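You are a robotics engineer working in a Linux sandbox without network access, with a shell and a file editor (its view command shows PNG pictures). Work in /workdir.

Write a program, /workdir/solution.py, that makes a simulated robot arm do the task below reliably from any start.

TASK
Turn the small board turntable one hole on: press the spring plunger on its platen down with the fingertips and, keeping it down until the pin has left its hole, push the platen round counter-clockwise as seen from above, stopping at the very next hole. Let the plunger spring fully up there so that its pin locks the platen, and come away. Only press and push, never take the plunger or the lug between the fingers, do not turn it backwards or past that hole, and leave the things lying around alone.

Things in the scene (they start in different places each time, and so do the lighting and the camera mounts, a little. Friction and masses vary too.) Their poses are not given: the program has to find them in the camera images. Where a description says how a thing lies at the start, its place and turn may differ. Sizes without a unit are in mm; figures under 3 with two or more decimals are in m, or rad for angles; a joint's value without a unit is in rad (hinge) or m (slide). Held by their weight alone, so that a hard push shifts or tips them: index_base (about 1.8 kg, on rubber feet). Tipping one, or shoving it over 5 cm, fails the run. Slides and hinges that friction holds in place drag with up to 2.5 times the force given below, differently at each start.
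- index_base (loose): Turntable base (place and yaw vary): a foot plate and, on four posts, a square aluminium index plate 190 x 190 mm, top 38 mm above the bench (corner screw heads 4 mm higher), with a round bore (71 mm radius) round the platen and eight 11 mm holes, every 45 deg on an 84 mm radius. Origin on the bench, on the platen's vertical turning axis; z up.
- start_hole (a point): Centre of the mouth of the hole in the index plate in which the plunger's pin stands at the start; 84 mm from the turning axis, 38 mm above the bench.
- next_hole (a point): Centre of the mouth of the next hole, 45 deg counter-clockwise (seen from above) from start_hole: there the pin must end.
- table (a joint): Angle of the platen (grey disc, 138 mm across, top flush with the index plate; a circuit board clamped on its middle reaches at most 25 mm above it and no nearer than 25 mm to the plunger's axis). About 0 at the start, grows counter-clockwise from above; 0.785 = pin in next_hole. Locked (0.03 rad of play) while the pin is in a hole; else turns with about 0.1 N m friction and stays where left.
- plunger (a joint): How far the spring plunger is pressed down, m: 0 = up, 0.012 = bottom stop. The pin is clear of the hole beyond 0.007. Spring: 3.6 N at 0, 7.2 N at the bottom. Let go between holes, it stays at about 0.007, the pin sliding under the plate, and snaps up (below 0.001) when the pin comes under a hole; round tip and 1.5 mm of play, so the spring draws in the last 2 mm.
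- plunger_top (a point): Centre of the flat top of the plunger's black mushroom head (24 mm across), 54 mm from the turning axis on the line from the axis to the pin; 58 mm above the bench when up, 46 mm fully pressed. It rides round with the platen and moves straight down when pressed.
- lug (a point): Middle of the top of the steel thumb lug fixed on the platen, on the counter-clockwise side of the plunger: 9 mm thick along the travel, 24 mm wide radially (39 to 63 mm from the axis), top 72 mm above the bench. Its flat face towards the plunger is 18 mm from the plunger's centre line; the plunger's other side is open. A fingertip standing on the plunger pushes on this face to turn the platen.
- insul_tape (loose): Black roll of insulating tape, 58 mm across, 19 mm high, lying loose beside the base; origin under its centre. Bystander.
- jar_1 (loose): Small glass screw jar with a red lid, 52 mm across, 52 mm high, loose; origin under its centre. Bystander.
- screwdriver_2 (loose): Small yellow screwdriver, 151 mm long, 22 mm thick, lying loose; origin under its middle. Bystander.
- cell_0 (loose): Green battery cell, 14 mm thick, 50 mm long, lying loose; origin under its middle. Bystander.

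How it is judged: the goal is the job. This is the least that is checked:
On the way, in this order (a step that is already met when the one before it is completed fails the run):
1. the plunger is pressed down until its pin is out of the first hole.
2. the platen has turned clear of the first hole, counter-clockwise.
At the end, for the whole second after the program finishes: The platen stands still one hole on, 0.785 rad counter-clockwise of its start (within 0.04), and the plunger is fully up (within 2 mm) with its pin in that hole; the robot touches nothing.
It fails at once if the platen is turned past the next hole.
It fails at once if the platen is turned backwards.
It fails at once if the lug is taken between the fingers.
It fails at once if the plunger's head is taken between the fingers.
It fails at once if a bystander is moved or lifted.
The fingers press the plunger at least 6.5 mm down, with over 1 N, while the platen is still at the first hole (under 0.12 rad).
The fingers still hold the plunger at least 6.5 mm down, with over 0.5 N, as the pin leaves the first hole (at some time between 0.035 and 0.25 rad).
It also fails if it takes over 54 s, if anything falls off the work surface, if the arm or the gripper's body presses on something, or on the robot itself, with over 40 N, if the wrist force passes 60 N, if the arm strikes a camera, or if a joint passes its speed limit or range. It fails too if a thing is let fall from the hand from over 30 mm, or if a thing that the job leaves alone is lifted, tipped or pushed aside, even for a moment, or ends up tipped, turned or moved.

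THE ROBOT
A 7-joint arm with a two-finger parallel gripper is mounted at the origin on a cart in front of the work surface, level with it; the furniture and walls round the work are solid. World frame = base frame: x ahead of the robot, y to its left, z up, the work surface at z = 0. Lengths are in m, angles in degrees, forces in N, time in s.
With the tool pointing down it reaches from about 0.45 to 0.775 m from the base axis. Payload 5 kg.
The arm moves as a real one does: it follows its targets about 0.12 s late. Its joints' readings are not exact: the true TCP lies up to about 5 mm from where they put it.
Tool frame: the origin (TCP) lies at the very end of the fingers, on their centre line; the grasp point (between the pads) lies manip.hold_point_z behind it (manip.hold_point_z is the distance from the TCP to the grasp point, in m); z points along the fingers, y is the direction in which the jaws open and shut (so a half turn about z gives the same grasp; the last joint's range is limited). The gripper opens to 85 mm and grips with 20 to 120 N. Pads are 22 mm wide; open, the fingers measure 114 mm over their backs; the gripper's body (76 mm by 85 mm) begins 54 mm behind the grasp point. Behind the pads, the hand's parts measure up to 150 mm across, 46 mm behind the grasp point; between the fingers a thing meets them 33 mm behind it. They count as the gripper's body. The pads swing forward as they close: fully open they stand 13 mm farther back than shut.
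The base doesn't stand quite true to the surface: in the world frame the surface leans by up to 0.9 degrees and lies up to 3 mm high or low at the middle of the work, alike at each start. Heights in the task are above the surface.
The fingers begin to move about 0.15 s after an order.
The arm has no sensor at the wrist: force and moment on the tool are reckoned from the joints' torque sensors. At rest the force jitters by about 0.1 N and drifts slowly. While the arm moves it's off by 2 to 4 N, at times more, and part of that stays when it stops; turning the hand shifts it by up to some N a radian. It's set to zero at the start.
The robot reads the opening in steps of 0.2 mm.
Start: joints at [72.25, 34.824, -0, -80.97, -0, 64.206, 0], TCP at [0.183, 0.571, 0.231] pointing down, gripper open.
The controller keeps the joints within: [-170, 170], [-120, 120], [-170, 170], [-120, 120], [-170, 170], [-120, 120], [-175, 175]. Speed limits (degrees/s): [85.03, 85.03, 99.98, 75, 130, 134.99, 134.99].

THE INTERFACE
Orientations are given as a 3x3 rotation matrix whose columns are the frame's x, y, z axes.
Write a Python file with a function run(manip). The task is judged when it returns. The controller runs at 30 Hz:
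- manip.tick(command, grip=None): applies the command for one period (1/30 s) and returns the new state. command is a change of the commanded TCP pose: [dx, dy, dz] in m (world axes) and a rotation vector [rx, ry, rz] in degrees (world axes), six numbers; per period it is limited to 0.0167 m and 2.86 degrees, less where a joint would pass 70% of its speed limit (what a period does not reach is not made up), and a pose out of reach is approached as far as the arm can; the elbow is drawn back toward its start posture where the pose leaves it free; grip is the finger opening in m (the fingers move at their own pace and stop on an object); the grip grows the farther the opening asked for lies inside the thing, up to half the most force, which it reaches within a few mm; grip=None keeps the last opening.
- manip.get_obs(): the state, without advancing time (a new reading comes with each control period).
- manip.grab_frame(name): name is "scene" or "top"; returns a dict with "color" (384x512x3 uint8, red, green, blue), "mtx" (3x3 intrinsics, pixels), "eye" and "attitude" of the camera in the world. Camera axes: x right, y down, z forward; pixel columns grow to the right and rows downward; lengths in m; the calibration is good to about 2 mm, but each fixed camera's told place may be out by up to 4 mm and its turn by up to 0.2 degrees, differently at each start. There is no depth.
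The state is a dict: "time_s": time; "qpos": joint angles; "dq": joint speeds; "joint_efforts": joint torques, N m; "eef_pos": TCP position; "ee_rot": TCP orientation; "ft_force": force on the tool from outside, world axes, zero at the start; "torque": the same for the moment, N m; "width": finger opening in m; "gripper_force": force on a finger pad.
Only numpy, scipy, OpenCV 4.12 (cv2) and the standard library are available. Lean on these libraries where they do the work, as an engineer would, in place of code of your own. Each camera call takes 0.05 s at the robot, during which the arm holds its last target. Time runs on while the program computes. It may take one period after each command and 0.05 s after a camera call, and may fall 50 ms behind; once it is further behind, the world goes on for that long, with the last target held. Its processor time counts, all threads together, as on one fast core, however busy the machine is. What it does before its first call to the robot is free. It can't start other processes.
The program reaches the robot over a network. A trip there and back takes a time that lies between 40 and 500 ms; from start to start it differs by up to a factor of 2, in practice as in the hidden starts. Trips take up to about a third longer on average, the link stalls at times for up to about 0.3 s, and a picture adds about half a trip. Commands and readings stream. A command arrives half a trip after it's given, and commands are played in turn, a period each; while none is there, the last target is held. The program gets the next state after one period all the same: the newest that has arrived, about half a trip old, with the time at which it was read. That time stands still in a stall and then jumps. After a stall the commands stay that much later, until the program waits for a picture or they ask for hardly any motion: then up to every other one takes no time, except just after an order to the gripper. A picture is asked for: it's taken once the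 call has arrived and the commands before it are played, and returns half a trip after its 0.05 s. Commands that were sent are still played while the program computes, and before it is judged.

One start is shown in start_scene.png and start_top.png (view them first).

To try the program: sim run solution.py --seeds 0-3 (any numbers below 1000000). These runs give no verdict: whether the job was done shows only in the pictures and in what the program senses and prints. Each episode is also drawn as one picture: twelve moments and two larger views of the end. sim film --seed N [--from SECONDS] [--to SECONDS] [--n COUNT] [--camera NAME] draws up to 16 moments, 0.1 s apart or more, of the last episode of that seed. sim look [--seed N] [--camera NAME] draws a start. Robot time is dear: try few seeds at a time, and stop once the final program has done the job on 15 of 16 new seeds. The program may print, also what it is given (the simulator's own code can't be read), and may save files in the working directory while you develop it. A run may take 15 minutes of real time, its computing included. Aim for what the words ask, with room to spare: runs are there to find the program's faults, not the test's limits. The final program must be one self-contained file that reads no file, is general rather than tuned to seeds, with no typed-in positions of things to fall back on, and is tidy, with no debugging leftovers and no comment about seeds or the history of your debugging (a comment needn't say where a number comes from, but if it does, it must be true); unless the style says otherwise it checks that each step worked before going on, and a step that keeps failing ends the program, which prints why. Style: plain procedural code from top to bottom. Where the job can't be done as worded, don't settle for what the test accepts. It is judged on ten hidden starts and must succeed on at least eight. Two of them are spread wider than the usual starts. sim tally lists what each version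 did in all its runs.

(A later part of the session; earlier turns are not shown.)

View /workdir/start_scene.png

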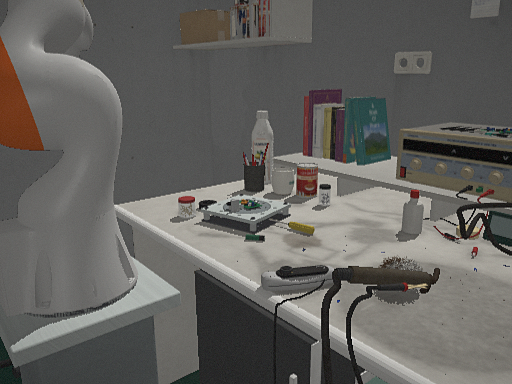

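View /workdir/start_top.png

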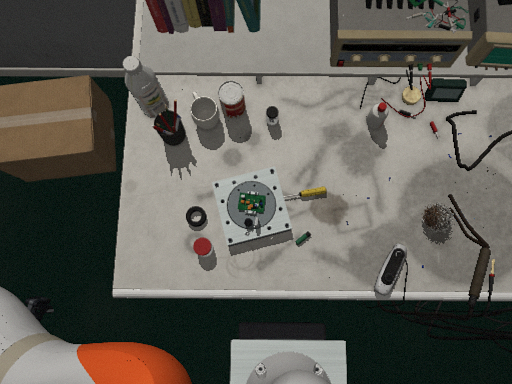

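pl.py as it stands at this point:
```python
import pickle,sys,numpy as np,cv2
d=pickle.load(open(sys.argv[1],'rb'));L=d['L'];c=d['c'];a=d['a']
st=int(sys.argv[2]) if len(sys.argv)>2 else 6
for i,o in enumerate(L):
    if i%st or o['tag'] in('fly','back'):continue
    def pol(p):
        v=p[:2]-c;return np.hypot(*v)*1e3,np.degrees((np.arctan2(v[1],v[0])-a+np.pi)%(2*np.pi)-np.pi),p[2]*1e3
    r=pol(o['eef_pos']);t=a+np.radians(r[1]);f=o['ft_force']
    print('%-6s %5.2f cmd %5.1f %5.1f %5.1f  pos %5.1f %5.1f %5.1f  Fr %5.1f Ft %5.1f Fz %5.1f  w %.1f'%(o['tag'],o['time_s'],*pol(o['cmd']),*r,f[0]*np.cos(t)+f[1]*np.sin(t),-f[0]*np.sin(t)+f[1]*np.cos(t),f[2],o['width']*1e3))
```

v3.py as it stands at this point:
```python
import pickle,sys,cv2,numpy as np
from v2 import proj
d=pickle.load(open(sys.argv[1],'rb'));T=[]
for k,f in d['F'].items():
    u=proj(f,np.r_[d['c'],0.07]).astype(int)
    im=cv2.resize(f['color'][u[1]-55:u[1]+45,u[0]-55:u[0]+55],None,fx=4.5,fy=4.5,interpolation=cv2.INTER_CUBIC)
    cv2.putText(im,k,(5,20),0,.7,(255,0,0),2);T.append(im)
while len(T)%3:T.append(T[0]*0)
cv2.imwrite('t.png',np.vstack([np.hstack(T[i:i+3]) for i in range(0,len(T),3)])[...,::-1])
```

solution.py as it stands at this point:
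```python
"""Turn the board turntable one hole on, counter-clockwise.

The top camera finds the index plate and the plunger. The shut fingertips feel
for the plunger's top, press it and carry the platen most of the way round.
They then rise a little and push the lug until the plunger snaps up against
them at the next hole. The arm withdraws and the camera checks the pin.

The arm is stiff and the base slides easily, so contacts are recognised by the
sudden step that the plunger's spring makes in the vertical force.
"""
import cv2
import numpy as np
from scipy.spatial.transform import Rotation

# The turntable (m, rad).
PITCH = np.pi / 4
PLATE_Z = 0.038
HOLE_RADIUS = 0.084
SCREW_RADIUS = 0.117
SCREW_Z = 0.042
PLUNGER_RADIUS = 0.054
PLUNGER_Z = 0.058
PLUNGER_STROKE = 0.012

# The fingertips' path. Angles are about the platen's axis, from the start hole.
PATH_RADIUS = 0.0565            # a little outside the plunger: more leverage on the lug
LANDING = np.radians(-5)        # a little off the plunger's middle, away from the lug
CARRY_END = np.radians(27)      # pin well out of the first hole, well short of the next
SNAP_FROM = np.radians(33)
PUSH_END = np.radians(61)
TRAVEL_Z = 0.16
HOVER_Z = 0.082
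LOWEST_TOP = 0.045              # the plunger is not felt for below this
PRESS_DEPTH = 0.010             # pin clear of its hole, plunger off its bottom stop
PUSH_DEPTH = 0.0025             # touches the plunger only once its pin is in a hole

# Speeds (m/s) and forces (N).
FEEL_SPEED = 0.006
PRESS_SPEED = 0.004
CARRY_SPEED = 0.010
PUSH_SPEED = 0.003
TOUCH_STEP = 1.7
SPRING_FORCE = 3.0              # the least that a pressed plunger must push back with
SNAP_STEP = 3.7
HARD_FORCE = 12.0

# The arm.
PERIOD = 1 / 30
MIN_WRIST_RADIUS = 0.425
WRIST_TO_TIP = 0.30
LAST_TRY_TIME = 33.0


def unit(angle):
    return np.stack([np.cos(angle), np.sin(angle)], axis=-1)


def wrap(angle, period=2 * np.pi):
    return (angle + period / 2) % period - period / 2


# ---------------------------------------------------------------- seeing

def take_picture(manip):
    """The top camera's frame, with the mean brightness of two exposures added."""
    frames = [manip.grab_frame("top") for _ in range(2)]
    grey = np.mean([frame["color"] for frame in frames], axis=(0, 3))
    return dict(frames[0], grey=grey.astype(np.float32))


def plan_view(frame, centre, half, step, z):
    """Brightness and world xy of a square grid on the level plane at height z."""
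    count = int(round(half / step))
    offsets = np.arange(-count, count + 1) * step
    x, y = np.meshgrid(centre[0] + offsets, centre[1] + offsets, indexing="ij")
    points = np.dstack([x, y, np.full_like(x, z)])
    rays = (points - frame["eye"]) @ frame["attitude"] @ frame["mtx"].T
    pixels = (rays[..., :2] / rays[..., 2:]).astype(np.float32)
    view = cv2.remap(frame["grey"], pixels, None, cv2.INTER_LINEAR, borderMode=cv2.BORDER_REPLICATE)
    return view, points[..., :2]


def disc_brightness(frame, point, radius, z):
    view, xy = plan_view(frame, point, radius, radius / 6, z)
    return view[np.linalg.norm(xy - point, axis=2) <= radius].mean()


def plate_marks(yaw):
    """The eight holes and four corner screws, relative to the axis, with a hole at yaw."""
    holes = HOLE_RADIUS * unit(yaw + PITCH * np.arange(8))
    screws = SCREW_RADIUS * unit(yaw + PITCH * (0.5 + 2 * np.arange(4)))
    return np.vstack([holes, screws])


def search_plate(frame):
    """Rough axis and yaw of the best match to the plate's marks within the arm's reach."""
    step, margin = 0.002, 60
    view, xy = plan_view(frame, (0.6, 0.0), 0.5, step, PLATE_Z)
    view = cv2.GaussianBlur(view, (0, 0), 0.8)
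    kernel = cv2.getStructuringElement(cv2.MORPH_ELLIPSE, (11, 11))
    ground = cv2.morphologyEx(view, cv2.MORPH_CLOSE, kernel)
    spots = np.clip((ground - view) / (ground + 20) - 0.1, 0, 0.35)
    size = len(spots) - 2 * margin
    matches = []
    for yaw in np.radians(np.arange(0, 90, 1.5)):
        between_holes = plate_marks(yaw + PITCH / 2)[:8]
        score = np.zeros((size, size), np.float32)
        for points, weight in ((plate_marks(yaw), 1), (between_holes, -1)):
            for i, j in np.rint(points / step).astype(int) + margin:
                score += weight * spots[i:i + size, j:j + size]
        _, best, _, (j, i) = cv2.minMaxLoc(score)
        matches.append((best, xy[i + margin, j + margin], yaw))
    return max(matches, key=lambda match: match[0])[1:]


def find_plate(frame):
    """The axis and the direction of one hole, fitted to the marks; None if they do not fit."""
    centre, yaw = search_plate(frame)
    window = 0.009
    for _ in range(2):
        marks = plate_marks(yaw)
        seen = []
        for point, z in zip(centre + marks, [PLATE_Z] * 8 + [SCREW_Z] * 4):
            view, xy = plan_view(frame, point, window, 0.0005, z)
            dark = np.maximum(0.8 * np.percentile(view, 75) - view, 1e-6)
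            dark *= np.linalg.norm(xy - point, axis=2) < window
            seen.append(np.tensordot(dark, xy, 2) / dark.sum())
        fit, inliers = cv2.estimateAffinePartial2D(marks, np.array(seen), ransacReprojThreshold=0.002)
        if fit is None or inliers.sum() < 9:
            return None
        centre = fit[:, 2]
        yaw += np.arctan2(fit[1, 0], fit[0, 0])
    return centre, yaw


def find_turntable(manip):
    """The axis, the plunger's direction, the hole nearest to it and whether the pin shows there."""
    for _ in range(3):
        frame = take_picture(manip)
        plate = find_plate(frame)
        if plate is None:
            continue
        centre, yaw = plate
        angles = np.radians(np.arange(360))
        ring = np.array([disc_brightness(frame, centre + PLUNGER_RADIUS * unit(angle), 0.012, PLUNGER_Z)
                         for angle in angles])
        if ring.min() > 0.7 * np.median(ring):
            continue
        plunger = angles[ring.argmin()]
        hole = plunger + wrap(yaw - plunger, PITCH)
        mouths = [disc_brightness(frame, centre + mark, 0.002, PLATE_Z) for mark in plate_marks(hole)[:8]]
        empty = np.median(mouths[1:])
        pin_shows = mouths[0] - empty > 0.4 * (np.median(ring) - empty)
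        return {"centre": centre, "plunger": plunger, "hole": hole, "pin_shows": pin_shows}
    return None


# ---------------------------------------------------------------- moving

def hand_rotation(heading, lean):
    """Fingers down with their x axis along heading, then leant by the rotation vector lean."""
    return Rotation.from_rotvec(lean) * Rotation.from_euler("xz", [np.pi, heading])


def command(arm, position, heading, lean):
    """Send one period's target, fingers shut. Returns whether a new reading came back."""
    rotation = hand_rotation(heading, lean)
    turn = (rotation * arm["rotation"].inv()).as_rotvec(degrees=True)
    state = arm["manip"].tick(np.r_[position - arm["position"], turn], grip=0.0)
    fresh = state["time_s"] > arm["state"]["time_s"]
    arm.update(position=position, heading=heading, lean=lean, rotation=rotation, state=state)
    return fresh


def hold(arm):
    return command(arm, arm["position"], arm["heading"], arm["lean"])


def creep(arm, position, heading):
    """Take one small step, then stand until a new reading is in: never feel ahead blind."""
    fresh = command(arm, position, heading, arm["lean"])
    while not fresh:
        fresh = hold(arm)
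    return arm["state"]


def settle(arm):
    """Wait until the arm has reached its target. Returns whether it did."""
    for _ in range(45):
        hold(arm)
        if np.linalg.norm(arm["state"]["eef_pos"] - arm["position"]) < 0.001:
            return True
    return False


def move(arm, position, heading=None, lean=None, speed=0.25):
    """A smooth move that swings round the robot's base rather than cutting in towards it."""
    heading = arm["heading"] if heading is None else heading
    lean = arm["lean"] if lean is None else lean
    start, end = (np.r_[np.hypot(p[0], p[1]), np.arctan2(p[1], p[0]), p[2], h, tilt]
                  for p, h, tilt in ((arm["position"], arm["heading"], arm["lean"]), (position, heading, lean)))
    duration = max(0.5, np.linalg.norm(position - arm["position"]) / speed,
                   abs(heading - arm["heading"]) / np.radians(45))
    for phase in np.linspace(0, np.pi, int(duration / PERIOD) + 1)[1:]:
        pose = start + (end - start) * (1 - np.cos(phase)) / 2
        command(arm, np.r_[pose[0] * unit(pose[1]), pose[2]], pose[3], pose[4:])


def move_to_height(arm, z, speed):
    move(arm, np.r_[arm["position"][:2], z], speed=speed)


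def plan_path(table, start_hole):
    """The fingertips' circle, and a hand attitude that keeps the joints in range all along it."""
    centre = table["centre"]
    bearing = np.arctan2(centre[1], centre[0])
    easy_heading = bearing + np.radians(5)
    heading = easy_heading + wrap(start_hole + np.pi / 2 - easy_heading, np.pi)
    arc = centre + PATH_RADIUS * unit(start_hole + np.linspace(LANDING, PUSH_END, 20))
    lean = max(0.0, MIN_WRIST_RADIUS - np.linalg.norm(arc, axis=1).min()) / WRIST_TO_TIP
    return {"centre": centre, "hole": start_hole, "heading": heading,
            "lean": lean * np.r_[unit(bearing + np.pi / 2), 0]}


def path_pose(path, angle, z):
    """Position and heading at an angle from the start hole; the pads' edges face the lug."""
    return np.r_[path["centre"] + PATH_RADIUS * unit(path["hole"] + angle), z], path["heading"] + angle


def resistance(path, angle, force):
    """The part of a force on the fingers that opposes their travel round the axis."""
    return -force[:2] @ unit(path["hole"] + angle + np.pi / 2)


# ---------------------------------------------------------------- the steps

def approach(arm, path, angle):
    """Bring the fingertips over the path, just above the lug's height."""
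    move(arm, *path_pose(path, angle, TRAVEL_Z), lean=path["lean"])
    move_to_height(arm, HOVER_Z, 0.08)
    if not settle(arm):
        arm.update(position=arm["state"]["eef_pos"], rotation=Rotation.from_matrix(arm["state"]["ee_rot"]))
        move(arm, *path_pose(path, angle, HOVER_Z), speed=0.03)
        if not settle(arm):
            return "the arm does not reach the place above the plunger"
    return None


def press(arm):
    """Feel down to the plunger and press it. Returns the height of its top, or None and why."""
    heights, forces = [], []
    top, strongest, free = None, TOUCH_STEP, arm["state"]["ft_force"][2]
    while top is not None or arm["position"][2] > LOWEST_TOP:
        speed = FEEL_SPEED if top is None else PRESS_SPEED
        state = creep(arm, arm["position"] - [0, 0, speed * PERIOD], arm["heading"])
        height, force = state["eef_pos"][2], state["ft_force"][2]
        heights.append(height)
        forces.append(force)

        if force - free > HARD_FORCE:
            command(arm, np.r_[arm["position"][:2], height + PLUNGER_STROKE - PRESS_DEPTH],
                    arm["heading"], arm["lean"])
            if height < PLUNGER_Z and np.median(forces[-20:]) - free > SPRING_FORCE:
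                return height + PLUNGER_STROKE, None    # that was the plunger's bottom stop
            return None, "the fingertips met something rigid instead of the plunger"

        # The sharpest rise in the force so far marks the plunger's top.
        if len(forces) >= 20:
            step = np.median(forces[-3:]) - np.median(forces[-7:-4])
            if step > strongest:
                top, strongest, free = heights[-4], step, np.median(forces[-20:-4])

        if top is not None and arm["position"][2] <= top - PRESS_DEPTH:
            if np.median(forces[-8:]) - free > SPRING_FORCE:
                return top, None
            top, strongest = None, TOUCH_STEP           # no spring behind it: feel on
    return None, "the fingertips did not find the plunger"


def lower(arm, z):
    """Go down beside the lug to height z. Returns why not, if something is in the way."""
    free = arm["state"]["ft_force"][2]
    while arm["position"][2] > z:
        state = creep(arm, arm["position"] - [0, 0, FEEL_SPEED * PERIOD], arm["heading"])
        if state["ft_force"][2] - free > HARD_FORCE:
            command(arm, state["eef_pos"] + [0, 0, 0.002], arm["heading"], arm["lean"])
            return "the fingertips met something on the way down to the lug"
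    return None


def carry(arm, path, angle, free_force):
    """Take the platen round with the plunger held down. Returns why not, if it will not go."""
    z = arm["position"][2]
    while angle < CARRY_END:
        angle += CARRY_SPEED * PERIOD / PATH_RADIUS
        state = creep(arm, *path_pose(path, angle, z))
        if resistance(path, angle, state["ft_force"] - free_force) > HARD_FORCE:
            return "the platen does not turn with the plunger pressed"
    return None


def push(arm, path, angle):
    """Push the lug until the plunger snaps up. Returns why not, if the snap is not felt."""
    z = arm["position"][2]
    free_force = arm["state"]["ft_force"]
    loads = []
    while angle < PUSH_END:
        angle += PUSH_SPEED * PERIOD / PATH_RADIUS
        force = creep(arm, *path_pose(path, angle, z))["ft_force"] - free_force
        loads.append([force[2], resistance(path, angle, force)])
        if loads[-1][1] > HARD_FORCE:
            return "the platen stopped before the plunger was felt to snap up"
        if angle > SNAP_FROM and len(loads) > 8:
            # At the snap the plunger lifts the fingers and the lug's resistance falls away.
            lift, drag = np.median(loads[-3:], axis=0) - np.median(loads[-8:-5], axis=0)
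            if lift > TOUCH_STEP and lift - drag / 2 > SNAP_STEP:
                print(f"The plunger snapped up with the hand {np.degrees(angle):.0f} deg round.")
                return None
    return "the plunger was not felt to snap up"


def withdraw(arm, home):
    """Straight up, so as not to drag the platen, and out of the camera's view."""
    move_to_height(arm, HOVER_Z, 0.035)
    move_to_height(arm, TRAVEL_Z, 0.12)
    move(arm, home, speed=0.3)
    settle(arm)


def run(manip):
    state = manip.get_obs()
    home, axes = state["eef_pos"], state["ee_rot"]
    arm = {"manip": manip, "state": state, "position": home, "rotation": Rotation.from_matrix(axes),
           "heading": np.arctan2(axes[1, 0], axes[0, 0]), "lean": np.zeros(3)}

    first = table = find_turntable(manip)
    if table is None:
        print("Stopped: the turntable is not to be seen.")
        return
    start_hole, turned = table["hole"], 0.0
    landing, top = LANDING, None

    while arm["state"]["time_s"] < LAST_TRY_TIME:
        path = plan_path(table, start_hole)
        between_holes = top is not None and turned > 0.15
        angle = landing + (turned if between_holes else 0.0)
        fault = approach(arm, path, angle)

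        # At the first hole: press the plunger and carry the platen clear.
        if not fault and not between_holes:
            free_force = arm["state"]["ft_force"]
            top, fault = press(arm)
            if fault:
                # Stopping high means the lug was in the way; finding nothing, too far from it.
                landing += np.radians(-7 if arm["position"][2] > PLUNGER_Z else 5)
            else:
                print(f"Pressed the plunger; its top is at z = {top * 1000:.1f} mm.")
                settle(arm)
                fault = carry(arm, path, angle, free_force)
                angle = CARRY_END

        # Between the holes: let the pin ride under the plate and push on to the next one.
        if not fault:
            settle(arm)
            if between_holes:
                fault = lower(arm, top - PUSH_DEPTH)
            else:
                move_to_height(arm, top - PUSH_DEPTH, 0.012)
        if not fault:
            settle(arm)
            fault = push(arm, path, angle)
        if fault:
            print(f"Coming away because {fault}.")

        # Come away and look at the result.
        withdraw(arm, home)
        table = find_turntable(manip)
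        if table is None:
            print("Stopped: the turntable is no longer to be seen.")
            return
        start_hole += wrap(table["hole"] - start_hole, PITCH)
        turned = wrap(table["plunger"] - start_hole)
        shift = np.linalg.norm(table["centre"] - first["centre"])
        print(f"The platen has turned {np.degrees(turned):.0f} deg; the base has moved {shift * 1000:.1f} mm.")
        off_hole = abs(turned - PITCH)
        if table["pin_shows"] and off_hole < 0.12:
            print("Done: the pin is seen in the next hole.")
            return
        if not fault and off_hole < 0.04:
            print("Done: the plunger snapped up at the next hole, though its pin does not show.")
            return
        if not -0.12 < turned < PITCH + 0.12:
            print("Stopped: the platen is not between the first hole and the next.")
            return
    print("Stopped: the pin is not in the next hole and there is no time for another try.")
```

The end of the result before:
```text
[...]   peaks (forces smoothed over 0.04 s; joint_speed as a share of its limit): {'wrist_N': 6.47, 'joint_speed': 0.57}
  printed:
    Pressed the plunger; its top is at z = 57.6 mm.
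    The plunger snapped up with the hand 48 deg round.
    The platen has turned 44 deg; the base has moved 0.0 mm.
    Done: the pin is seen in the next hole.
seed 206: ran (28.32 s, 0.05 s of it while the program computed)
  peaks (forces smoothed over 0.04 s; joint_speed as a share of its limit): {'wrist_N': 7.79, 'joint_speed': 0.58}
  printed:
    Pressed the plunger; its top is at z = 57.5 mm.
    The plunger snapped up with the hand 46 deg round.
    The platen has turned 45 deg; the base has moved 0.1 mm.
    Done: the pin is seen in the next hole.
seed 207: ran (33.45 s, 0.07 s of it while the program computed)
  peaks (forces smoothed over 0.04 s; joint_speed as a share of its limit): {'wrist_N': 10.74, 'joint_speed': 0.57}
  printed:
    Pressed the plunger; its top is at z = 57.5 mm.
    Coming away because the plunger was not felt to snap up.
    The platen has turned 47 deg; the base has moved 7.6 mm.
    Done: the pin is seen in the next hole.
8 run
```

```bash
cd /workdir; cat solution.py wrap.py > dev.py; sim run dev.py --seeds 207 | tee o.txt; f=$(grep -o 'log/f.*pkl' o.txt); python3 pl.py $f 4 | awk '$2>8'; python3 v3.py $f
```

View /workdir/t.png

```text
seed 207: ran (28.71 s, 0.13 s of it while the program computed)
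  peaks (forces smoothed over 0.04 s; joint_speed as a share of its limit): {'wrist_N': 8.07, 'joint_speed': 0.57}
  printed:
    Pressed the plunger; its top is at z = 58.1 mm.
    The plunger snapped up with the hand 48 deg round.
    The platen has turned 45 deg; the base has moved 0.0 mm.
    Done: the pin is seen in the next hole.
    log/f54598.pkl
seed 207 drawn, picture: /workdir/pics/film_36_207.png
1 run
press   8.02 cmd  56.5  -5.0  59.2  pos  56.5  -5.0  60.7  Fr  -0.5 Ft   2.4 Fz  -1.1  w 0.0
press   8.14 cmd  56.5  -5.0  58.4  pos  56.5  -5.0  60.0  Fr  -0.9 Ft   1.1 Fz  -0.4  w 0.0
press   8.28 cmd  56.5  -5.0  57.6  pos  56.5  -5.0  59.4  Fr  -0.8 Ft   1.5 Fz  -0.6  w 0.0
press   8.42 cmd  56.5  -5.0  56.8  pos  56.5  -5.0  58.7  Fr  -0.1 Ft   0.9 Fz  -0.7  w 0.0
press   8.55 cmd  56.5  -5.0  56.0  pos  56.5  -5.0  57.9  Fr   0.3 Ft   1.2 Fz  -1.0  w 0.0
press   8.68 cmd  56.5  -5.0  55.3  pos  56.5  -5.0  57.1  Fr   0.5 Ft   1.7 Fz   1.7  w 0.0
press   8.81 cmd  56.5  -5.0  54.8  pos  56.5  -5.0  56.4  Fr   0.5 Ft   0.7 Fz   2.3  w 0.0
press   8.96 cmd  56.5  -5.0  54.3  pos  56.5  -5.0  55.6  Fr   1.0 Ft   1.2 Fz   1.5  w 0.0
press   9.08 cmd  56.5  -5.0  53.7  pos  56.5  -5.0  55.1  Fr   2.1 Ft   1.3 Fz   2.5  w 0.0
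press   9.22 cmd  56.5  -5.0  53.2  pos  56.5  -5.0  54.5  Fr   1.4 Ft   1.2 Fz   3.3  w 0.0
press   9.35 cmd  56.5  -5.0  52.7  pos  56.5  -5.0  54.0  Fr   1.5 Ft   1.1 Fz   3.5  w 0.0
press   9.48 cmd  56.5  -5.0  52.1  pos  56.5  -5.0  53.5  Fr   0.7 Ft  -0.0 Fz   3.8  w 0.0
press   9.62 cmd  56.5  -5.0  51.6  pos  56.5  -5.0  52.9  Fr   0.8 Ft  -0.3 Fz   4.6  w 0.0
press   9.75 cmd  56.5  -5.0  51.1  pos  56.5  -5.0  52.4  Fr   0.5 Ft   0.2 Fz   4.7  w 0.0
press   9.88 cmd  56.5  -5.0  50.5  pos  56.5  -5.0  51.9  Fr   0.5 Ft   0.0 Fz   4.9  w 0.0
press  10.00 cmd  56.5  -5.0  50.0  pos  56.5  -5.0  51.4  Fr   0.5 Ft  -0.2 Fz   5.0  w 0.0
press  10.10 cmd  56.5  -5.0  49.5  pos  56.5  -5.0  51.0  Fr   0.7 Ft  -0.1 Fz   4.7  w 0.0
press  10.28 cmd  56.5  -5.0  49.1  pos  56.6  -5.0  50.3  Fr   0.5 Ft  -0.6 Fz   4.3  w 0.0
press  10.43 cmd  56.5  -5.0  48.5  pos  56.6  -5.0  49.7  Fr   1.1 Ft   0.1 Fz   4.4  w 0.0
press  10.55 cmd  56.5  -5.0  48.0  pos  56.5  -5.0  49.2  Fr   1.8 Ft   0.8 Fz   4.9  w 0.0
carry  10.69 cmd  56.5  -4.7  48.0  pos  56.5  -5.0  48.6  Fr   2.3 Ft   1.9 Fz   4.9  w 0.0
carry  10.82 cmd  56.5  -3.3  48.0  pos  56.5  -5.0  48.2  Fr   2.3 Ft   1.1 Fz   5.2  w 0.0
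carry  10.95 cmd  56.5  -2.0  48.0  pos  56.5  -4.3  48.1  Fr   1.0 Ft  -0.8 Fz   5.8  w 0.0
carry  11.08 cmd  56.5  -0.6  48.0  pos  56.5  -3.0  48.1  Fr   2.0 Ft  -1.1 Fz   5.5  w 0.0
carry  11.22 cmd  56.5   0.7  48.0  pos  56.4  -1.7  48.1  Fr   1.3 Ft  -1.4 Fz   5.5  w 0.0
carry  11.35 cmd  56.5   2.1  48.0  pos  56.4  -0.3  48.1  Fr   1.8 Ft  -2.6 Fz   5.3  w 0.0
carry  11.48 cmd  56.5   3.5  48.0  pos  56.3   1.1  48.1  Fr   2.4 Ft  -3.3 Fz   6.1  w 0.0
carry  11.62 cmd  56.5   4.8  48.0  pos  56.3   2.4  48.1  Fr   0.2 Ft  -1.5 Fz   5.8  w 0.0
carry  11.75 cmd  56.5   6.2  48.0  pos  56.3   3.8  48.2  Fr   2.0 Ft  -2.4 Fz   4.7  w 0.0
carry  11.88 cmd  56.5   7.5  48.0  pos  56.2   5.1  48.2  Fr   0.6 Ft  -2.2 Fz   3.9  w 0.0
carry  12.02 cmd  56.5   8.9  48.0  pos  56.2   6.4  48.2  Fr  -0.6 Ft  -2.9 Fz   4.0  w 0.0
carry  12.15 cmd  56.5  10.2  48.0  pos  56.2   7.8  48.2  Fr  -0.4 Ft  -3.3 Fz   4.1  w -0.0
carry  12.28 cmd  56.5  11.6  48.0  pos  56.1   9.1  48.2  Fr  -1.5 Ft  -2.6 Fz   3.9  w -0.0
carry  12.42 cmd  56.5  12.9  48.0  pos  56.1  10.5  48.2  Fr  -1.2 Ft  -2.8 Fz   4.9  w -0.0
carry  12.55 cmd  56.5  14.3  48.0  pos  56.1  11.9  48.2  Fr  -2.0 Ft  -3.3 Fz   4.2  w -0.0
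carry  12.68 cmd  56.5  15.6  48.0  pos  56.0  13.2  48.2  Fr  -2.2 Ft  -1.9 Fz   5.3  w -0.0
carry  12.82 cmd  56.5  17.0  48.0  pos  55.9  14.6  48.2  Fr  -2.4 Ft  -3.1 Fz   3.8  w -0.0
carry  12.95 cmd  56.5  18.3  48.0  pos  56.0  16.0  48.2  Fr  -2.8 Ft  -2.7 Fz   4.3  w -0.0
carry  13.07 cmd  56.5  19.7  48.0  pos  55.9  17.2  48.2  Fr  -3.6 Ft  -2.0 Fz   3.7  w -0.0
carry  13.21 cmd  56.5  21.0  48.0  pos  55.9  18.6  48.3  Fr  -4.5 Ft  -2.2 Fz   2.1  w -0.0
carry  13.35 cmd  56.5  22.4  48.0  pos  55.8  20.0  48.3  Fr  -4.4 Ft  -2.3 Fz   3.2  w -0.0
carry  13.48 cmd  56.5  23.7  48.0  pos  55.8  21.4  48.3  Fr  -3.3 Ft  -3.8 Fz   2.6  w -0.0
carry  13.62 cmd  56.5  25.1  48.0  pos  55.8  22.7  48.3  Fr  -4.9 Ft  -2.9 Fz   4.0  w -0.0
carry  13.76 cmd  56.5  26.4  48.0  pos  55.7  24.2  48.3  Fr  -4.9 Ft  -2.2 Fz   4.5  w -0.0
-      13.88 cmd  56.5  27.1  48.0  pos  55.8  25.4  48.3  Fr  -5.2 Ft  -2.8 Fz   3.6  w -0.0
-      14.02 cmd  56.5  27.1  48.1  pos  55.8  26.7  48.3  Fr  -3.8 Ft  -2.9 Fz   5.0  w -0.0
-      14.15 cmd  56.5  27.1  49.4  pos  55.7  27.0  48.3  Fr  -3.9 Ft  -3.7 Fz   4.0  w -0.0
-      14.28 cmd  56.5  27.1  51.8  pos  55.8  27.0  48.7  Fr  -3.8 Ft  -3.1 Fz   3.5  w -0.0
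-      14.42 cmd  56.5  27.1  54.2  pos  55.9  27.0  50.5  Fr  -4.5 Ft  -1.8 Fz   3.3  w -0.0
-      14.55 cmd  56.5  27.1  55.5  pos  56.5  27.1  52.8  Fr   0.8 Ft  -1.0 Fz  -1.7  w 0.0
-      14.68 cmd  56.5  27.1  55.6  pos  56.5  27.1  54.8  Fr   1.1 Ft   0.5 Fz  -1.9  w 0.0
push   14.82 cmd  56.5  27.4  55.6  pos  56.5  27.1  55.5  Fr   1.2 Ft   0.8 Fz  -1.9  w 0.0
push   14.95 cmd  56.5  27.8  55.6  pos  56.5  27.2  55.6  Fr   0.9 Ft   0.7 Fz  -1.5  w 0.0
push   15.08 cmd  56.5  28.2  55.6  pos  56.5  27.6  55.6  Fr   0.7 Ft   0.7 Fz  -1.5  w 0.0
push   15.22 cmd  56.5  28.6  55.6  pos  56.5  28.0  55.6  Fr   1.6 Ft   0.2 Fz  -2.0  w 0.0
push   15.35 cmd  56.5  29.0  55.6  pos  56.5  28.4  55.6  Fr   0.9 Ft   0.6 Fz  -2.7  w 0.0
push   15.48 cmd  56.5  29.4  55.6  pos  56.5  28.8  55.6  Fr   0.4 Ft   0.2 Fz  -1.6  w 0.0
push   15.62 cmd  56.5  29.8  55.6  pos  56.5  29.2  55.6  Fr   0.7 Ft  -0.0 Fz  -2.2  w 0.0
push   15.73 cmd  56.5  30.2  55.6  pos  56.5  29.6  55.6  Fr   0.3 Ft   0.7 Fz  -1.6  w 0.0
push   15.88 cmd  56.5  30.7  55.6  pos  56.5  30.0  55.6  Fr   1.4 Ft  -0.1 Fz  -1.5  w 0.0
push   16.00 cmd  56.5  31.1  55.6  pos  56.5  30.3  55.6  Fr   0.7 Ft   0.5 Fz  -2.2  w 0.0
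push   16.15 cmd  56.5  31.5  55.6  pos  56.5  30.8  55.6  Fr   0.3 Ft   0.2 Fz  -2.9  w 0.0
push   16.28 cmd  56.5  31.9  55.6  pos  56.5  31.2  55.6  Fr   0.2 Ft   0.9 Fz  -2.5  w 0.0
push   16.35 cmd  56.5  32.2  55.6  pos  56.5  31.4  55.6  Fr  -0.1 Ft   0.7 Fz  -2.6  w 0.0
push   16.35 cmd  56.5  32.2  55.6  pos  56.5  31.4  55.6  Fr  -0.1 Ft   0.7 Fz  -2.6  w 0.0
push   16.68 cmd  56.5  32.5  55.6  pos  56.5  32.0  55.6  Fr   0.4 Ft   0.4 Fz  -2.2  w 0.0
push   16.82 cmd  56.5  32.9  55.6  pos  56.5  32.2  55.6  Fr  -0.2 Ft   0.8 Fz  -2.3  w 0.0
push   16.95 cmd  56.5  33.3  55.6  pos  56.5  32.2  55.6  Fr  -0.1 Ft   0.6 Fz  -2.5  w 0.0
push   17.08 cmd  56.5  33.7  55.6  pos  56.5  32.4  55.6  Fr  -0.8 Ft  -0.0 Fz  -2.2  w 0.0
push   17.22 cmd  56.5  34.1  55.6  pos  56.5  32.8  55.6  Fr  -0.6 Ft   0.5 Fz  -1.7  w 0.0
push   17.36 cmd  56.5  34.5  55.6  pos  56.5  33.3  55.6  Fr   0.8 Ft  -0.4 Fz  -2.5  w 0.0
push   17.48 cmd  56.5  34.9  55.6  pos  56.5  33.7  55.6  Fr   1.8 Ft  -1.8 Fz  -2.0  w 0.0
push   17.62 cmd  56.5  35.3  55.6  pos  56.5  34.0  55.6  Fr   1.5 Ft  -2.1 Fz  -2.0  w 0.0
push   17.75 cmd  56.5  35.7  55.6  pos  56.5  34.4  55.6  Fr   1.5 Ft  -2.0 Fz  -2.1  w 0.0
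push   17.88 cmd  56.5  36.1  55.6  pos  56.5  34.8  55.6  Fr   0.8 Ft  -2.3 Fz  -1.2  w 0.0
push   18.00 cmd  56.5  36.5  55.6  pos  56.5  35.2  55.6  Fr   1.4 Ft  -2.0 Fz  -0.6  w 0.0
push   18.15 cmd  56.5  36.9  55.6  pos  56.5  35.6  55.6  Fr   1.5 Ft  -4.0 Fz  -0.4  w 0.0
push   18.28 cmd  56.5  37.3  55.6  pos  56.6  35.8  55.6  Fr   1.8 Ft  -4.8 Fz  -1.0  w 0.0
push   18.43 cmd  56.5  37.7  55.6  pos  56.6  36.3  55.6  Fr   1.0 Ft  -4.7 Fz  -1.8  w 0.0
push   18.54 cmd  56.5  38.2  55.6  pos  56.6  36.6  55.6  Fr   1.5 Ft  -5.1 Fz  -2.4  w 0.0
push   18.68 cmd  56.5  38.6  55.6  pos  56.5  37.0  55.6  Fr   0.9 Ft  -5.7 Fz  -1.9  w 0.0
push   18.81 cmd  56.5  39.0  55.6  pos  56.5  37.4  55.6  Fr   0.3 Ft  -5.7 Fz  -1.9  w 0.0
push   18.95 cmd  56.5  39.4  55.6  pos  56.5  37.9  55.6  Fr   0.4 Ft  -5.2 Fz  -1.3  w -0.0
push   19.08 cmd  56.5  39.8  55.6  pos  56.5  38.3  55.6  Fr   0.7 Ft  -6.1 Fz  -2.3  w -0.0
push   19.22 cmd  56.5  40.2  55.6  pos  56.5  38.7  55.6  Fr   0.7 Ft  -5.5 Fz  -2.1  w -0.0
push   19.35 cmd  56.5  40.6  55.6  pos  56.5  39.1  55.6  Fr   0.0 Ft  -4.9 Fz  -2.8  w -0.0
push   19.48 cmd  56.5  41.0  55.6  pos  56.5  39.5  55.6  Fr   1.0 Ft  -4.4 Fz  -2.5  w -0.0
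push   19.61 cmd  56.5  41.4  55.6  pos  56.5  39.9  55.6  Fr   0.1 Ft  -3.1 Fz  -2.5  w -0.0
push   19.73 cmd  56.5  41.8  55.6  pos  56.5  40.2  55.6  Fr   0.3 Ft  -3.9 Fz  -2.4  w -0.0
push   19.88 cmd  56.5  42.2  55.6  pos  56.5  40.7  55.6  Fr   0.3 Ft  -4.3 Fz  -3.0  w -0.0
push   20.01 cmd  56.5  42.6  55.6  pos  56.4  41.1  55.6  Fr  -0.2 Ft  -4.1 Fz  -2.9  w -0.0
push   20.15 cmd  56.5  43.0  55.6  pos  56.5  41.5  55.6  Fr   0.1 Ft  -4.7 Fz  -3.6  w -0.0
push   20.27 cmd  56.5  43.4  55.6  pos  56.4  41.9  55.6  Fr   0.1 Ft  -5.8 Fz  -3.2  w -0.0
push   20.42 cmd  56.5  43.8  55.6  pos  56.4  42.3  55.6  Fr  -0.9 Ft  -5.6 Fz  -3.7  w -0.0
push   20.56 cmd  56.5  44.2  55.6  pos  56.4  42.7  55.6  Fr  -0.8 Ft  -4.8 Fz  -4.3  w -0.0
push   20.68 cmd  56.5  44.6  55.6  pos  56.4  43.1  55.5  Fr  -1.9 Ft  -5.0 Fz  -4.2  w -0.0
push   20.82 cmd  56.5  45.1  55.6  pos  56.4  43.5  55.6  Fr  -2.5 Ft  -4.8 Fz  -4.1  w -0.0
push   20.95 cmd  56.5  45.5  55.6  pos  56.4  43.9  55.6  Fr  -2.1 Ft  -4.6 Fz  -4.1  w -0.0
push   21.08 cmd  56.5  45.9  55.6  pos  56.4  44.3  55.5  Fr  -2.0 Ft  -4.8 Fz  -3.1  w -0.0
push   21.22 cmd  56.5  46.3  55.6  pos  56.4  44.7  55.6  Fr  -2.0 Ft  -3.6 Fz  -3.6  w -0.0
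push   21.35 cmd  56.5  46.7  55.6  pos  56.4  45.2  55.5  Fr  -2.1 Ft  -3.5 Fz  -3.7  w -0.0
push   21.48 cmd  56.5  47.1  55.6  pos  56.4  45.7  55.6  Fr  -1.0 Ft  -3.1 Fz  -2.3  w -0.0
push   21.60 cmd  56.5  47.5  55.6  pos  56.5  46.2  55.6  Fr   0.3 Ft  -0.8 Fz  -1.9  w -0.0
```

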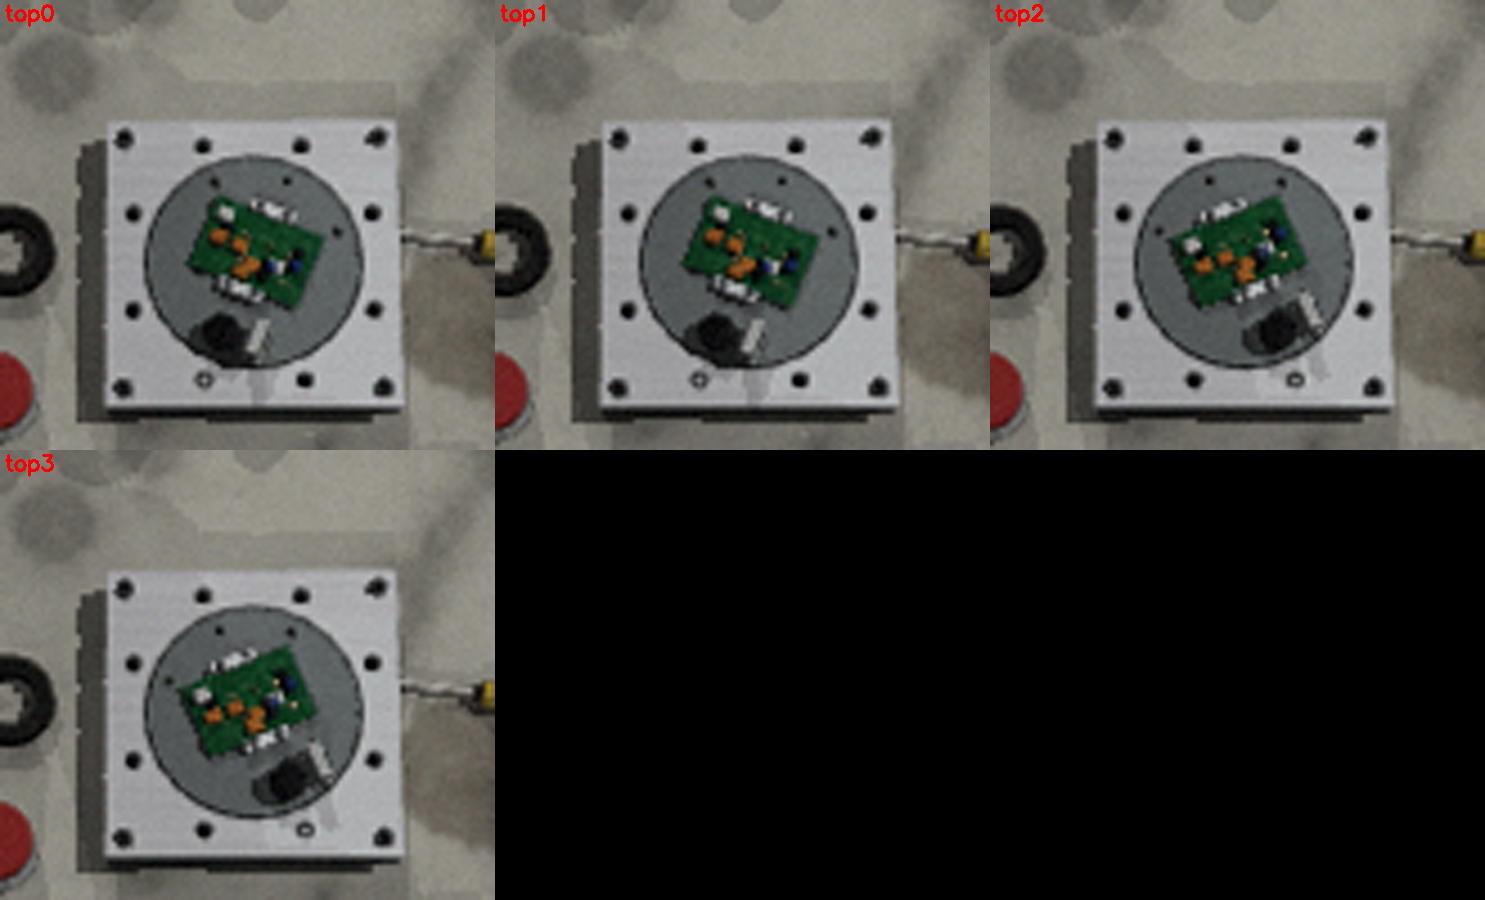

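```bash
cd /workdir; cat > an2.py <<'E'
import pickle,glob,numpy as np
np.set_printoptions(precision=1,suppress=True,linewidth=220,floatmode='fixed')
D={}
for fn in sorted(glob.glob('log/*.pkl')):
    d=pickle.load(open(fn,'rb'));L=d['L'];c=d['c']
    def ang(o): v=o['eef_pos'][:2]-c;return np.arctan2(v[1],v[0])
    def res(o): t=ang(o);return -(o['ft_force'][:2]@[-np.sin(t),np.cos(t)])
    i0=max(i for i,o in enumerate(L) if o['tag']=='push'); i1=i0
    while L[i1-1]['tag']=='push': i1-=1
    U=[o for p,o in zip(L[i1-1:i0+8],L[i1:i0+9]) if o['time_s']>p['time_s']]
    if 'e00' in fn: U=[o for o in U if o['time_s']<31.0]
    l=np.array([[o['ft_force'][2],res(o)] for o in U]); D[fn]=l
    if __name__=='__main__': print(fn);print(l[-28:,0]);print(l[-28:,1])
E
python3 an2.py
```

```text
log/e00.pkl
[-3.5 -3.0 -3.1 -3.3 -3.2 -3.1 -3.1 -2.7 -3.9 -4.1 -3.6 -3.6 -3.3 -3.4 -3.3 -1.7 -0.7  4.0  4.3  4.4  4.7  4.6  5.3  5.0  5.6  5.4  5.2  4.8]
[8.0 8.2 8.1 7.9 7.1 7.0 7.5 7.8 7.3 7.6 6.6 6.0 6.1 5.5 5.2 4.2 2.8 0.8 0.2 1.8 3.2 3.9 4.4 4.6 4.5 4.7 4.8 4.5]
log/e01.pkl
[-3.5 -3.2 -2.8 -2.9 -1.9 -2.5 -2.4 -2.3 -2.2 -1.9 -2.1 -1.7 -1.7 -1.8 -1.7 -1.6 -1.2 -1.0  3.2  3.2  3.5  3.5  3.1  3.2  2.9  2.5  2.6  2.0]
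[ 4.6  4.8  4.8  4.6  4.2  4.2  3.2  2.9  2.6  2.8  2.2  1.8  1.4  1.5  1.1  0.8 -0.1  0.4 -1.6  1.2  2.1  2.5  2.1  2.0  2.1  2.2  2.1  2.4]
log/e02.pkl
[0.6 1.2 1.0 1.2 1.1 0.7 0.9 1.3 1.3 1.2 1.1 1.1 0.9 0.2 0.4 0.9 0.8 1.1 7.6 4.7 4.8 4.8 5.0 5.2 5.4 5.3 5.0 4.5]
[4.9 5.1 5.1 5.3 5.3 5.6 5.0 5.0 5.0 5.2 5.6 5.4 5.0 4.6 3.8 3.0 2.7 2.1 2.7 1.6 3.3 4.1 5.1 5.9 6.1 5.8 5.3 5.3]
log/e03.pkl
[-0.6 -0.8 -1.1 -1.1 -1.3 -1.7 -1.8 -2.2 -1.8 -2.0 -1.2 -0.9 -1.2 -1.0 -1.6 -1.1  0.0  0.4  4.2  4.3  4.4  4.8  4.8  5.1  4.9  4.8  4.9  5.1]
[ 3.7  3.2  2.7  2.7  2.9  2.6  2.3  2.1  2.2  1.9  2.1  1.3  1.5  2.1  1.6  0.9  0.6 -0.5 -2.4  0.3  0.9  1.6  1.6  1.7  2.3  2.4  2.5  2.8]
log/f48908.pkl
[-1.4 -2.2 -1.9 -1.6 -1.4 -1.9 -2.0 -1.6 -1.9 -1.7 -1.2 -1.1 -0.5 -1.0 -0.4 -0.3 -0.0 -0.5 -0.1 -0.3 -0.7  0.1  0.0  0.2  0.3 -0.0 -0.9 -5.1]
[ 0.4  0.4  0.0  0.1  0.5  0.7  0.1 -0.2 -0.9 -0.8 -0.8 -0.5 -0.9 -0.8  0.0  1.8  2.9  3.6  4.0  4.5  4.6  4.5  4.5  5.0  4.8  4.5  4.5  4.7]
log/f49323.pkl
[ 1.6  1.7  1.7  1.1  1.2  1.0  1.1  0.6  0.6  0.4  0.1 -0.3  0.2  0.1  0.3  0.1  1.4  1.1  7.0  3.6  4.0  4.1  4.2  3.9  4.0  4.3  4.4  4.0]
[ 4.9  5.4  5.2  4.9  5.0  4.8  4.2  4.2  4.0  3.6  4.0  3.8  4.2  4.1  3.3  2.6  1.2 -0.2 -0.5 -1.3 -0.9 -0.6  0.2  0.7  1.0  1.9  1.9  2.0]
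log/f54598.pkl
[-3.1 -3.1 -3.5 -3.4 -3.6 -3.6 -3.1 -2.9 -3.2 -3.7 -2.8 -3.1 -2.5 -2.3 -1.6 -1.4 -1.7 -1.9  2.0  2.5  2.1  2.2  2.4  2.1  2.0  1.8  2.0  1.5]
[ 4.7  4.8  4.7  4.7  4.5  3.6  3.3  3.3  3.6  3.5  3.6  3.4  3.3  3.1  2.2  1.9  1.0  0.8 -1.1  1.4  1.9  2.3  2.5  2.5  3.0  3.0  3.3  3.1]
log/f55243.pkl
[-1.2 -1.2 -1.3 -1.2 -1.3 -1.4 -1.8 -2.2 -1.8 -1.4 -1.2 -0.8 -0.8 -0.1  0.0  0.6  1.4  1.4  6.2  5.3  4.2  3.9  3.9  3.9  3.8  3.7  3.8  4.1]
[7.2 7.2 7.8 8.8 8.3 8.4 8.2 7.4 6.9 6.7 6.4 6.4 6.4 5.4 4.9 4.5 3.5 2.7 2.8 0.3 1.3 2.4 3.5 3.8 4.6 4.8 5.2 6.1]
log/f57385.pkl
[-1.6 -1.3 -1.2 -1.7 -0.8 -0.7 -1.5 -0.9 -1.7 -1.7 -1.0 -0.9 -0.3 -0.4  0.1  0.1  1.4  1.5  5.6  5.6  5.1  4.8  4.8  4.9  5.0  5.1  4.9  5.1]
[4.8 4.2 5.4 5.9 5.8 5.6 5.6 5.8 6.1 6.0 5.2 5.7 5.0 4.4 4.4 4.2 3.0 2.9 0.8 3.0 3.6 4.3 4.7 4.8 4.5 4.3 4.7 5.0]
log/f65933.pkl
[ 0.1  0.0 -0.4 -0.8 -0.9 -1.3 -1.4 -1.6 -1.6 -1.8 -2.3 -2.5 -2.9 -2.9 -2.8 -2.2 -1.9 -2.5  1.5  1.7  1.7  2.3  1.9  2.2  2.5  2.2  2.2  2.4]
[6.9 6.8 6.8 6.7 6.7 7.1 7.6 7.6 7.6 7.2 6.9 6.6 6.7 6.8 6.1 5.0 2.6 2.2 3.5 5.1 5.1 5.2 4.8 4.8 4.7 4.9 4.8 4.8]
```

```bash
cd /workdir; cat > an3.py <<'E'
from an2 import *
m=lambda x:np.median(x,0)
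def cur(l): a,b=m(l[-3:])-m(l[-8:-5]); return a-b/2
def short(l): return (m(l[-3:])-m(l[-8:-5]))[0]
def longA(l): return m(l[-3:,0])-m(l[-14:-3,0])
def longB(l): return m(l[-3:,0])-m(l[-14:-3,0])+max(0,m(l[-24:-10,1])-m(l[-3:,1]))/2
def longC(l): return m(l[-3:,0])-m(l[-14:-3,0])+max(0,m(l[-24:-10,1])-np.sort(l[-10:,1])[1])/2
def mid(l): return m(l[-3:,0])-m(l[-10:-3,0])
for f in (cur,short,mid,longA,longB,longC):
    S=[];N=[]
    for fn,l in D.items():
        if '48908' in fn: k=len(l)-10
        else:
            k=len(l)-14+np.diff(l[-15:,0]).argmax()
            s=[]
            for n in range(0,7):
                for st in range(k-n,k+2):
                    x=np.delete(l,range(st,st+n),0); s.append(max(f(x[:i]) for i in range(k-8,len(x)+1)))
            S.append(min(s))
        N.append(max(f(l[:i]) for i in range(55,k-8)))
    print(f.__name__,'sig',np.array(S),'noise',np.array(N))
E
python3 an3.py
```

```text
cur sig [8.9 3.9 4.2 5.7 5.3 4.1 4.3 4.9 5.3] noise [1.5 1.6 2.1 0.9 2.1 2.3 1.2 2.2 2.2 1.6]
short sig [7.7 4.3 3.9 5.5 3.9 4.0 3.9 5.1 4.5] noise [1.7 1.1 1.6 1.4 1.5 1.7 1.1 1.7 2.0 1.7]
mid sig [7.7 4.3 3.8 5.4 3.6 4.0 3.9 5.1 3.7] noise [1.6 1.1 1.6 1.4 1.5 1.7 1.0 1.5 1.9 1.7]
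longA sig [8.0 4.3 4.0 5.8 3.2 4.6 4.6 5.7 3.6] noise [1.3 1.4 2.4 1.9 2.0 1.9 1.3 1.5 1.7 1.9]
longB sig [10.2  5.6  4.3  6.3  5.6  5.4  6.1  6.2  4.7] noise [1.3 2.1 2.9 1.9 2.1 2.1 1.5 1.6 1.7 1.9]
longC sig [10.4  6.4  4.7  7.0  5.9  6.2  6.6  6.5  4.7] noise [1.3 2.1 3.1 1.9 2.1 2.1 1.5 1.8 1.9 2.0]
```

```bash
cd /workdir; python3 - <<'E'
s=open('solution.py').read()
def rep(a,b):
    global s
    assert s.count(a)==1,a
    s=s.replace(a,b)
rep("SNAP_STEP = 3.7","SNAP_STEP = 2.8\nSNAP_SCORE = 4.0")
rep("PUSH_DEPTH = 0.0025 ","PUSH_DEPTH = 0.003  ")
i=s.index("        if angle > SNAP_FROM and");j=s.index('    return "the plunger was not felt')
s=s[:i]+'''        if angle > SNAP_FROM and snapped(loads):
            print(f"The plunger snapped up with the hand {np.degrees(angle):.0f} deg round.")
            return None
'''+s[j:]
rep("def push(arm",'''def snapped(loads):
    """Whether the latest (upward force, resistance) readings show the pin dropping in.

    The lug's resistance falls away as the spring draws the pin in, then the
    plunger strikes the fingers. A sharp lift is enough; so is a blurred one
    together with that relief.
    """
    if len(loads) < 24:
        return False
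    up, drag = np.array(loads[-24:]).T
    sharp_lift = np.median(up[-3:]) - np.median(up[-8:-5])
    slow_lift = np.median(up[-3:]) - np.median(up[-14:-3])
    relief = max(0.0, np.median(drag[:-10]) - np.percentile(drag[-10:], 10))
    return sharp_lift > SNAP_STEP or (slow_lift > TOUCH_STEP and slow_lift + relief / 2 > SNAP_SCORE)


def push(arm''')
rep("show the pin dropping in.","show the pin entering a hole.")
open('solution.py','w').write(s)
E
python3 - <<'E'
from an2 import *
import solution as s
for fn,l in D.items():
    k=len(l)-14+np.diff(l[-15:,0]).argmax()
    print(fn,[i-k for i in range(len(l)) if s.snapped(l[:i+1])][:3])
E
sim run solution.py --seeds 300-307 | grep -v drawn
```

```text
log/e00.pkl [np.int64(0), np.int64(1), np.int64(2)]
log/e01.pkl [np.int64(1), np.int64(2), np.int64(3)]
log/e02.pkl [np.int64(1), np.int64(2), np.int64(3)]
log/e03.pkl [np.int64(1), np.int64(2), np.int64(3)]
log/f48908.pkl []
log/f49323.pkl [np.int64(1), np.int64(2), np.int64(3)]
log/f54598.pkl [np.int64(1), np.int64(2), np.int64(3)]
log/f55243.pkl [np.int64(-1), np.int64(0), np.int64(1)]
log/f57385.pkl [np.int64(1), np.int64(2), np.int64(3)]
log/f65933.pkl [np.int64(1), np.int64(2), np.int64(3)]
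seed 300: ran (26.12 s, 0.12 s of it while the program computed)
  peaks (forces smoothed over 0.04 s; joint_speed as a share of its limit): {'wrist_N': 7.31, 'joint_speed': 0.55}
  printed:
    Pressed the plunger; its top is at z = 58.3 mm.
    The plunger snapped up with the hand 47 deg round.
    The platen has turned 43 deg; the base has moved 0.2 mm.
    Done: the pin is seen in the next hole.
seed 301: ran (28.01 s, 0.07 s of it while the program computed)
  peaks (forces smoothed over 0.04 s; joint_speed as a share of its limit): {'wrist_N': 8.34, 'joint_speed': 0.55}
  printed:
    Pressed the plunger; its top is at z = 57.4 mm.
    The plunger snapped up with the hand 45 deg round.
    The platen has turned 44 deg; the base has moved 0.3 mm.
    Done: the pin is seen in the next hole.
seed 302: ran (27.27 s, 0.13 s of it while the program computed)
  peaks (forces smoothed over 0.04 s; joint_speed as a share of its limit): {'wrist_N': 7.31, 'joint_speed': 0.58}
  printed:
    Pressed the plunger; its top is at z = 58.4 mm.
    The plunger snapped up with the hand 44 deg round.
    The platen has turned 44 deg; the base has moved 0.1 mm.
    Done: the pin is seen in the next hole.
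seed 303: ran (28.93 s, 0.11 s of it while the program computed)
  peaks (forces smoothed over 0.04 s; joint_speed as a share of its limit): {'wrist_N': 7.0, 'joint_speed': 0.58}
  printed:
    Pressed the plunger; its top is at z = 57.4 mm.
    The plunger snapped up with the hand 46 deg round.
    The platen has turned 44 deg; the base has moved 0.0 mm.
    Done: the pin is seen in the next hole.
seed 304: ran (28.8 s, 0.12 s of it while the program computed)
  peaks (forces smoothed over 0.04 s; joint_speed as a share of its limit): {'wrist_N': 9.03, 'joint_speed': 0.54}
  printed:
    Pressed the plunger; its top is at z = 57.9 mm.
    The plunger snapped up with the hand 52 deg round.
    The platen has turned 44 deg; the base has moved 0.1 mm.
    Done: the pin is seen in the next hole.
seed 305: ran (30.99 s, 0.1 s of it while the program computed)
  peaks (forces smoothed over 0.04 s; joint_speed as a share of its limit): {'wrist_N': 8.47, 'joint_speed': 0.54}
  printed:
    Pressed the plunger; its top is at z = 56.9 mm.
    The plunger snapped up with the hand 51 deg round.
    The platen has turned 43 deg; the base has moved 0.1 mm.
    Done: the pin is seen in the next hole.
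seed 306: ran (31.49 s, 0.07 s of it while the program computed)
  peaks (forces smoothed over 0.04 s; joint_speed as a share of its limit): {'wrist_N': 6.71, 'joint_speed': 0.56}
  printed:
    Pressed the plunger; its top is at z = 56.9 mm.
    The plunger snapped up with the hand 48 deg round.
    The platen has turned 44 deg; the base has moved 0.0 mm.
    Done: the pin is seen in the next hole.
seed 307: ran (31.23 s, 0.07 s of it while the program computed)
  peaks (forces smoothed over 0.04 s; joint_speed as a share of its limit): {'wrist_N': 9.3, 'joint_speed': 0.54}
  printed:
    Pressed the plunger; its top is at z = 56.8 mm.
    The plunger snapped up with the hand 51 deg round.
    The platen has turned 44 deg; the base has moved 0.1 mm.
    Done: the pin is seen in the next hole.
8 run
```

```bash
cd /workdir; sim run solution.py --seeds 308-315 | grep -v drawn
(cat solution.py; cat <<'E'
_run=run; _w=withdraw; _pp=plan_path; K={}
def withdraw(arm,home): K['arm']=arm; _w(arm,home)
def plan_path(t,h): K['p']=_pp(t,h); return K['p']
def run(m):
    global PRESS_DEPTH
    _run(m); PRESS_DEPTH=0.005
    approach(K['arm'],K['p'],PITCH+LANDING); print('top afterwards',press(K['arm'])); move_to_height(K['arm'],0.1,0.05)
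E
) > devD.py; sim run devD.py --seeds 300,305 | grep -v drawn
```

```text
seed 308: ran (27.17 s, 0.12 s of it while the program computed)
  peaks (forces smoothed over 0.04 s; joint_speed as a share of its limit): {'wrist_N': 7.79, 'joint_speed': 0.54}
  printed:
    Pressed the plunger; its top is at z = 57.8 mm.
    The plunger snapped up with the hand 48 deg round.
    The platen has turned 44 deg; the base has moved 0.2 mm.
    Done: the pin is seen in the next hole.
seed 309: ran (26.99 s, 0.12 s of it while the program computed)
  peaks (forces smoothed over 0.04 s; joint_speed as a share of its limit): {'wrist_N': 7.93, 'joint_speed': 0.58}
  printed:
    Pressed the plunger; its top is at z = 57.8 mm.
    The plunger snapped up with the hand 43 deg round.
    The platen has turned 44 deg; the base has moved 0.1 mm.
    Done: the pin is seen in the next hole.
seed 310: ran (26.77 s, 0.08 s of it while the program computed)
  peaks (forces smoothed over 0.04 s; joint_speed as a share of its limit): {'wrist_N': 7.67, 'joint_speed': 0.55}
  printed:
    Pressed the plunger; its top is at z = 58.7 mm.
    The plunger snapped up with the hand 49 deg round.
    The platen has turned 44 deg; the base has moved 0.2 mm.
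    Done: the pin is seen in the next hole.
seed 311: ran (27.36 s, 0.12 s of it while the program computed)
  peaks (forces smoothed over 0.04 s; joint_speed as a share of its limit): {'wrist_N': 7.65, 'joint_speed': 0.55}
  printed:
    Pressed the plunger; its top is at z = 57.5 mm.
    The plunger snapped up with the hand 46 deg round.
    The platen has turned 44 deg; the base has moved 0.0 mm.
    Done: the pin is seen in the next hole.
seed 312: ran (29.73 s, 0.06 s of it while the program computed)
  peaks (forces smoothed over 0.04 s; joint_speed as a share of its limit): {'wrist_N': 8.41, 'joint_speed': 0.56}
  printed:
    Pressed the plunger; its top is at z = 56.8 mm.
    The plunger snapped up with the hand 46 deg round.
    The platen has turned 44 deg; the base has moved 0.1 mm.
    Done: the pin is seen in the next hole.
seed 313: ran (44.88 s, 0.1 s of it while the program computed)
  peaks (forces smoothed over 0.04 s; joint_speed as a share of its limit): {'wrist_N': 8.55, 'joint_speed': 0.57}
  printed:
    Coming away because the fingertips did not find the plunger.
    The platen has turned 2 deg; the base has moved 0.0 mm.
    Pressed the plunger; its top is at z = 57.7 mm.
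    The plunger snapped up with the hand 53 deg round.
    The platen has turned 44 deg; the base has moved 0.1 mm.
    Done: the pin is seen in the next hole.
seed 314: ran (26.94 s, 0.12 s of it while the program computed)
  peaks (forces smoothed over 0.04 s; joint_speed as a share of its limit): {'wrist_N': 8.32, 'joint_speed': 0.54}
  printed:
    Pressed the plunger; its top is at z = 57.4 mm.
    The plunger snapped up with the hand 47 deg round.
    The platen has turned 44 deg; the base has moved 0.1 mm.
    Done: the pin is seen in the next hole.
seed 315: ran (26.36 s, 0.12 s of it while the program computed)
  peaks (forces smoothed over 0.04 s; joint_speed as a share of its limit): {'wrist_N': 8.8, 'joint_speed': 0.52}
  printed:
    Pressed the plunger; its top is at z = 58.1 mm.
    The plunger snapped up with the hand 47 deg round.
    The platen has turned 43 deg; the base has moved 0.1 mm.
    Done: the pin is seen in the next hole.
8 run
seed 300: ran (35.52 s, 0.07 s of it while the program computed)
  peaks (forces smoothed over 0.04 s; joint_speed as a share of its limit): {'wrist_N': 7.31, 'joint_speed': 0.55}
  printed:
    Pressed the plunger; its top is at z = 58.3 mm.
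    The plunger snapped up with the hand 47 deg round.
    The platen has turned 43 deg; the base has moved 0.2 mm.
    Done: the pin is seen in the next hole.
    top afterwards (np.float64(0.05813693906527638), None)
seed 305: ran (43.74 s, 0.05 s of it while the program computed)
  peaks (forces smoothed over 0.04 s; joint_speed as a share of its limit): {'wrist_N': 8.47, 'joint_speed': 0.54}
  printed:
    Pressed the plunger; its top is at z = 56.9 mm.
    The plunger snapped up with the hand 51 deg round.
    The platen has turned 43 deg; the base has moved 0.1 mm.
    Done: the pin is seen in the next hole.
    top afterwards (np.float64(0.05650186730887573), None)
2 run
```

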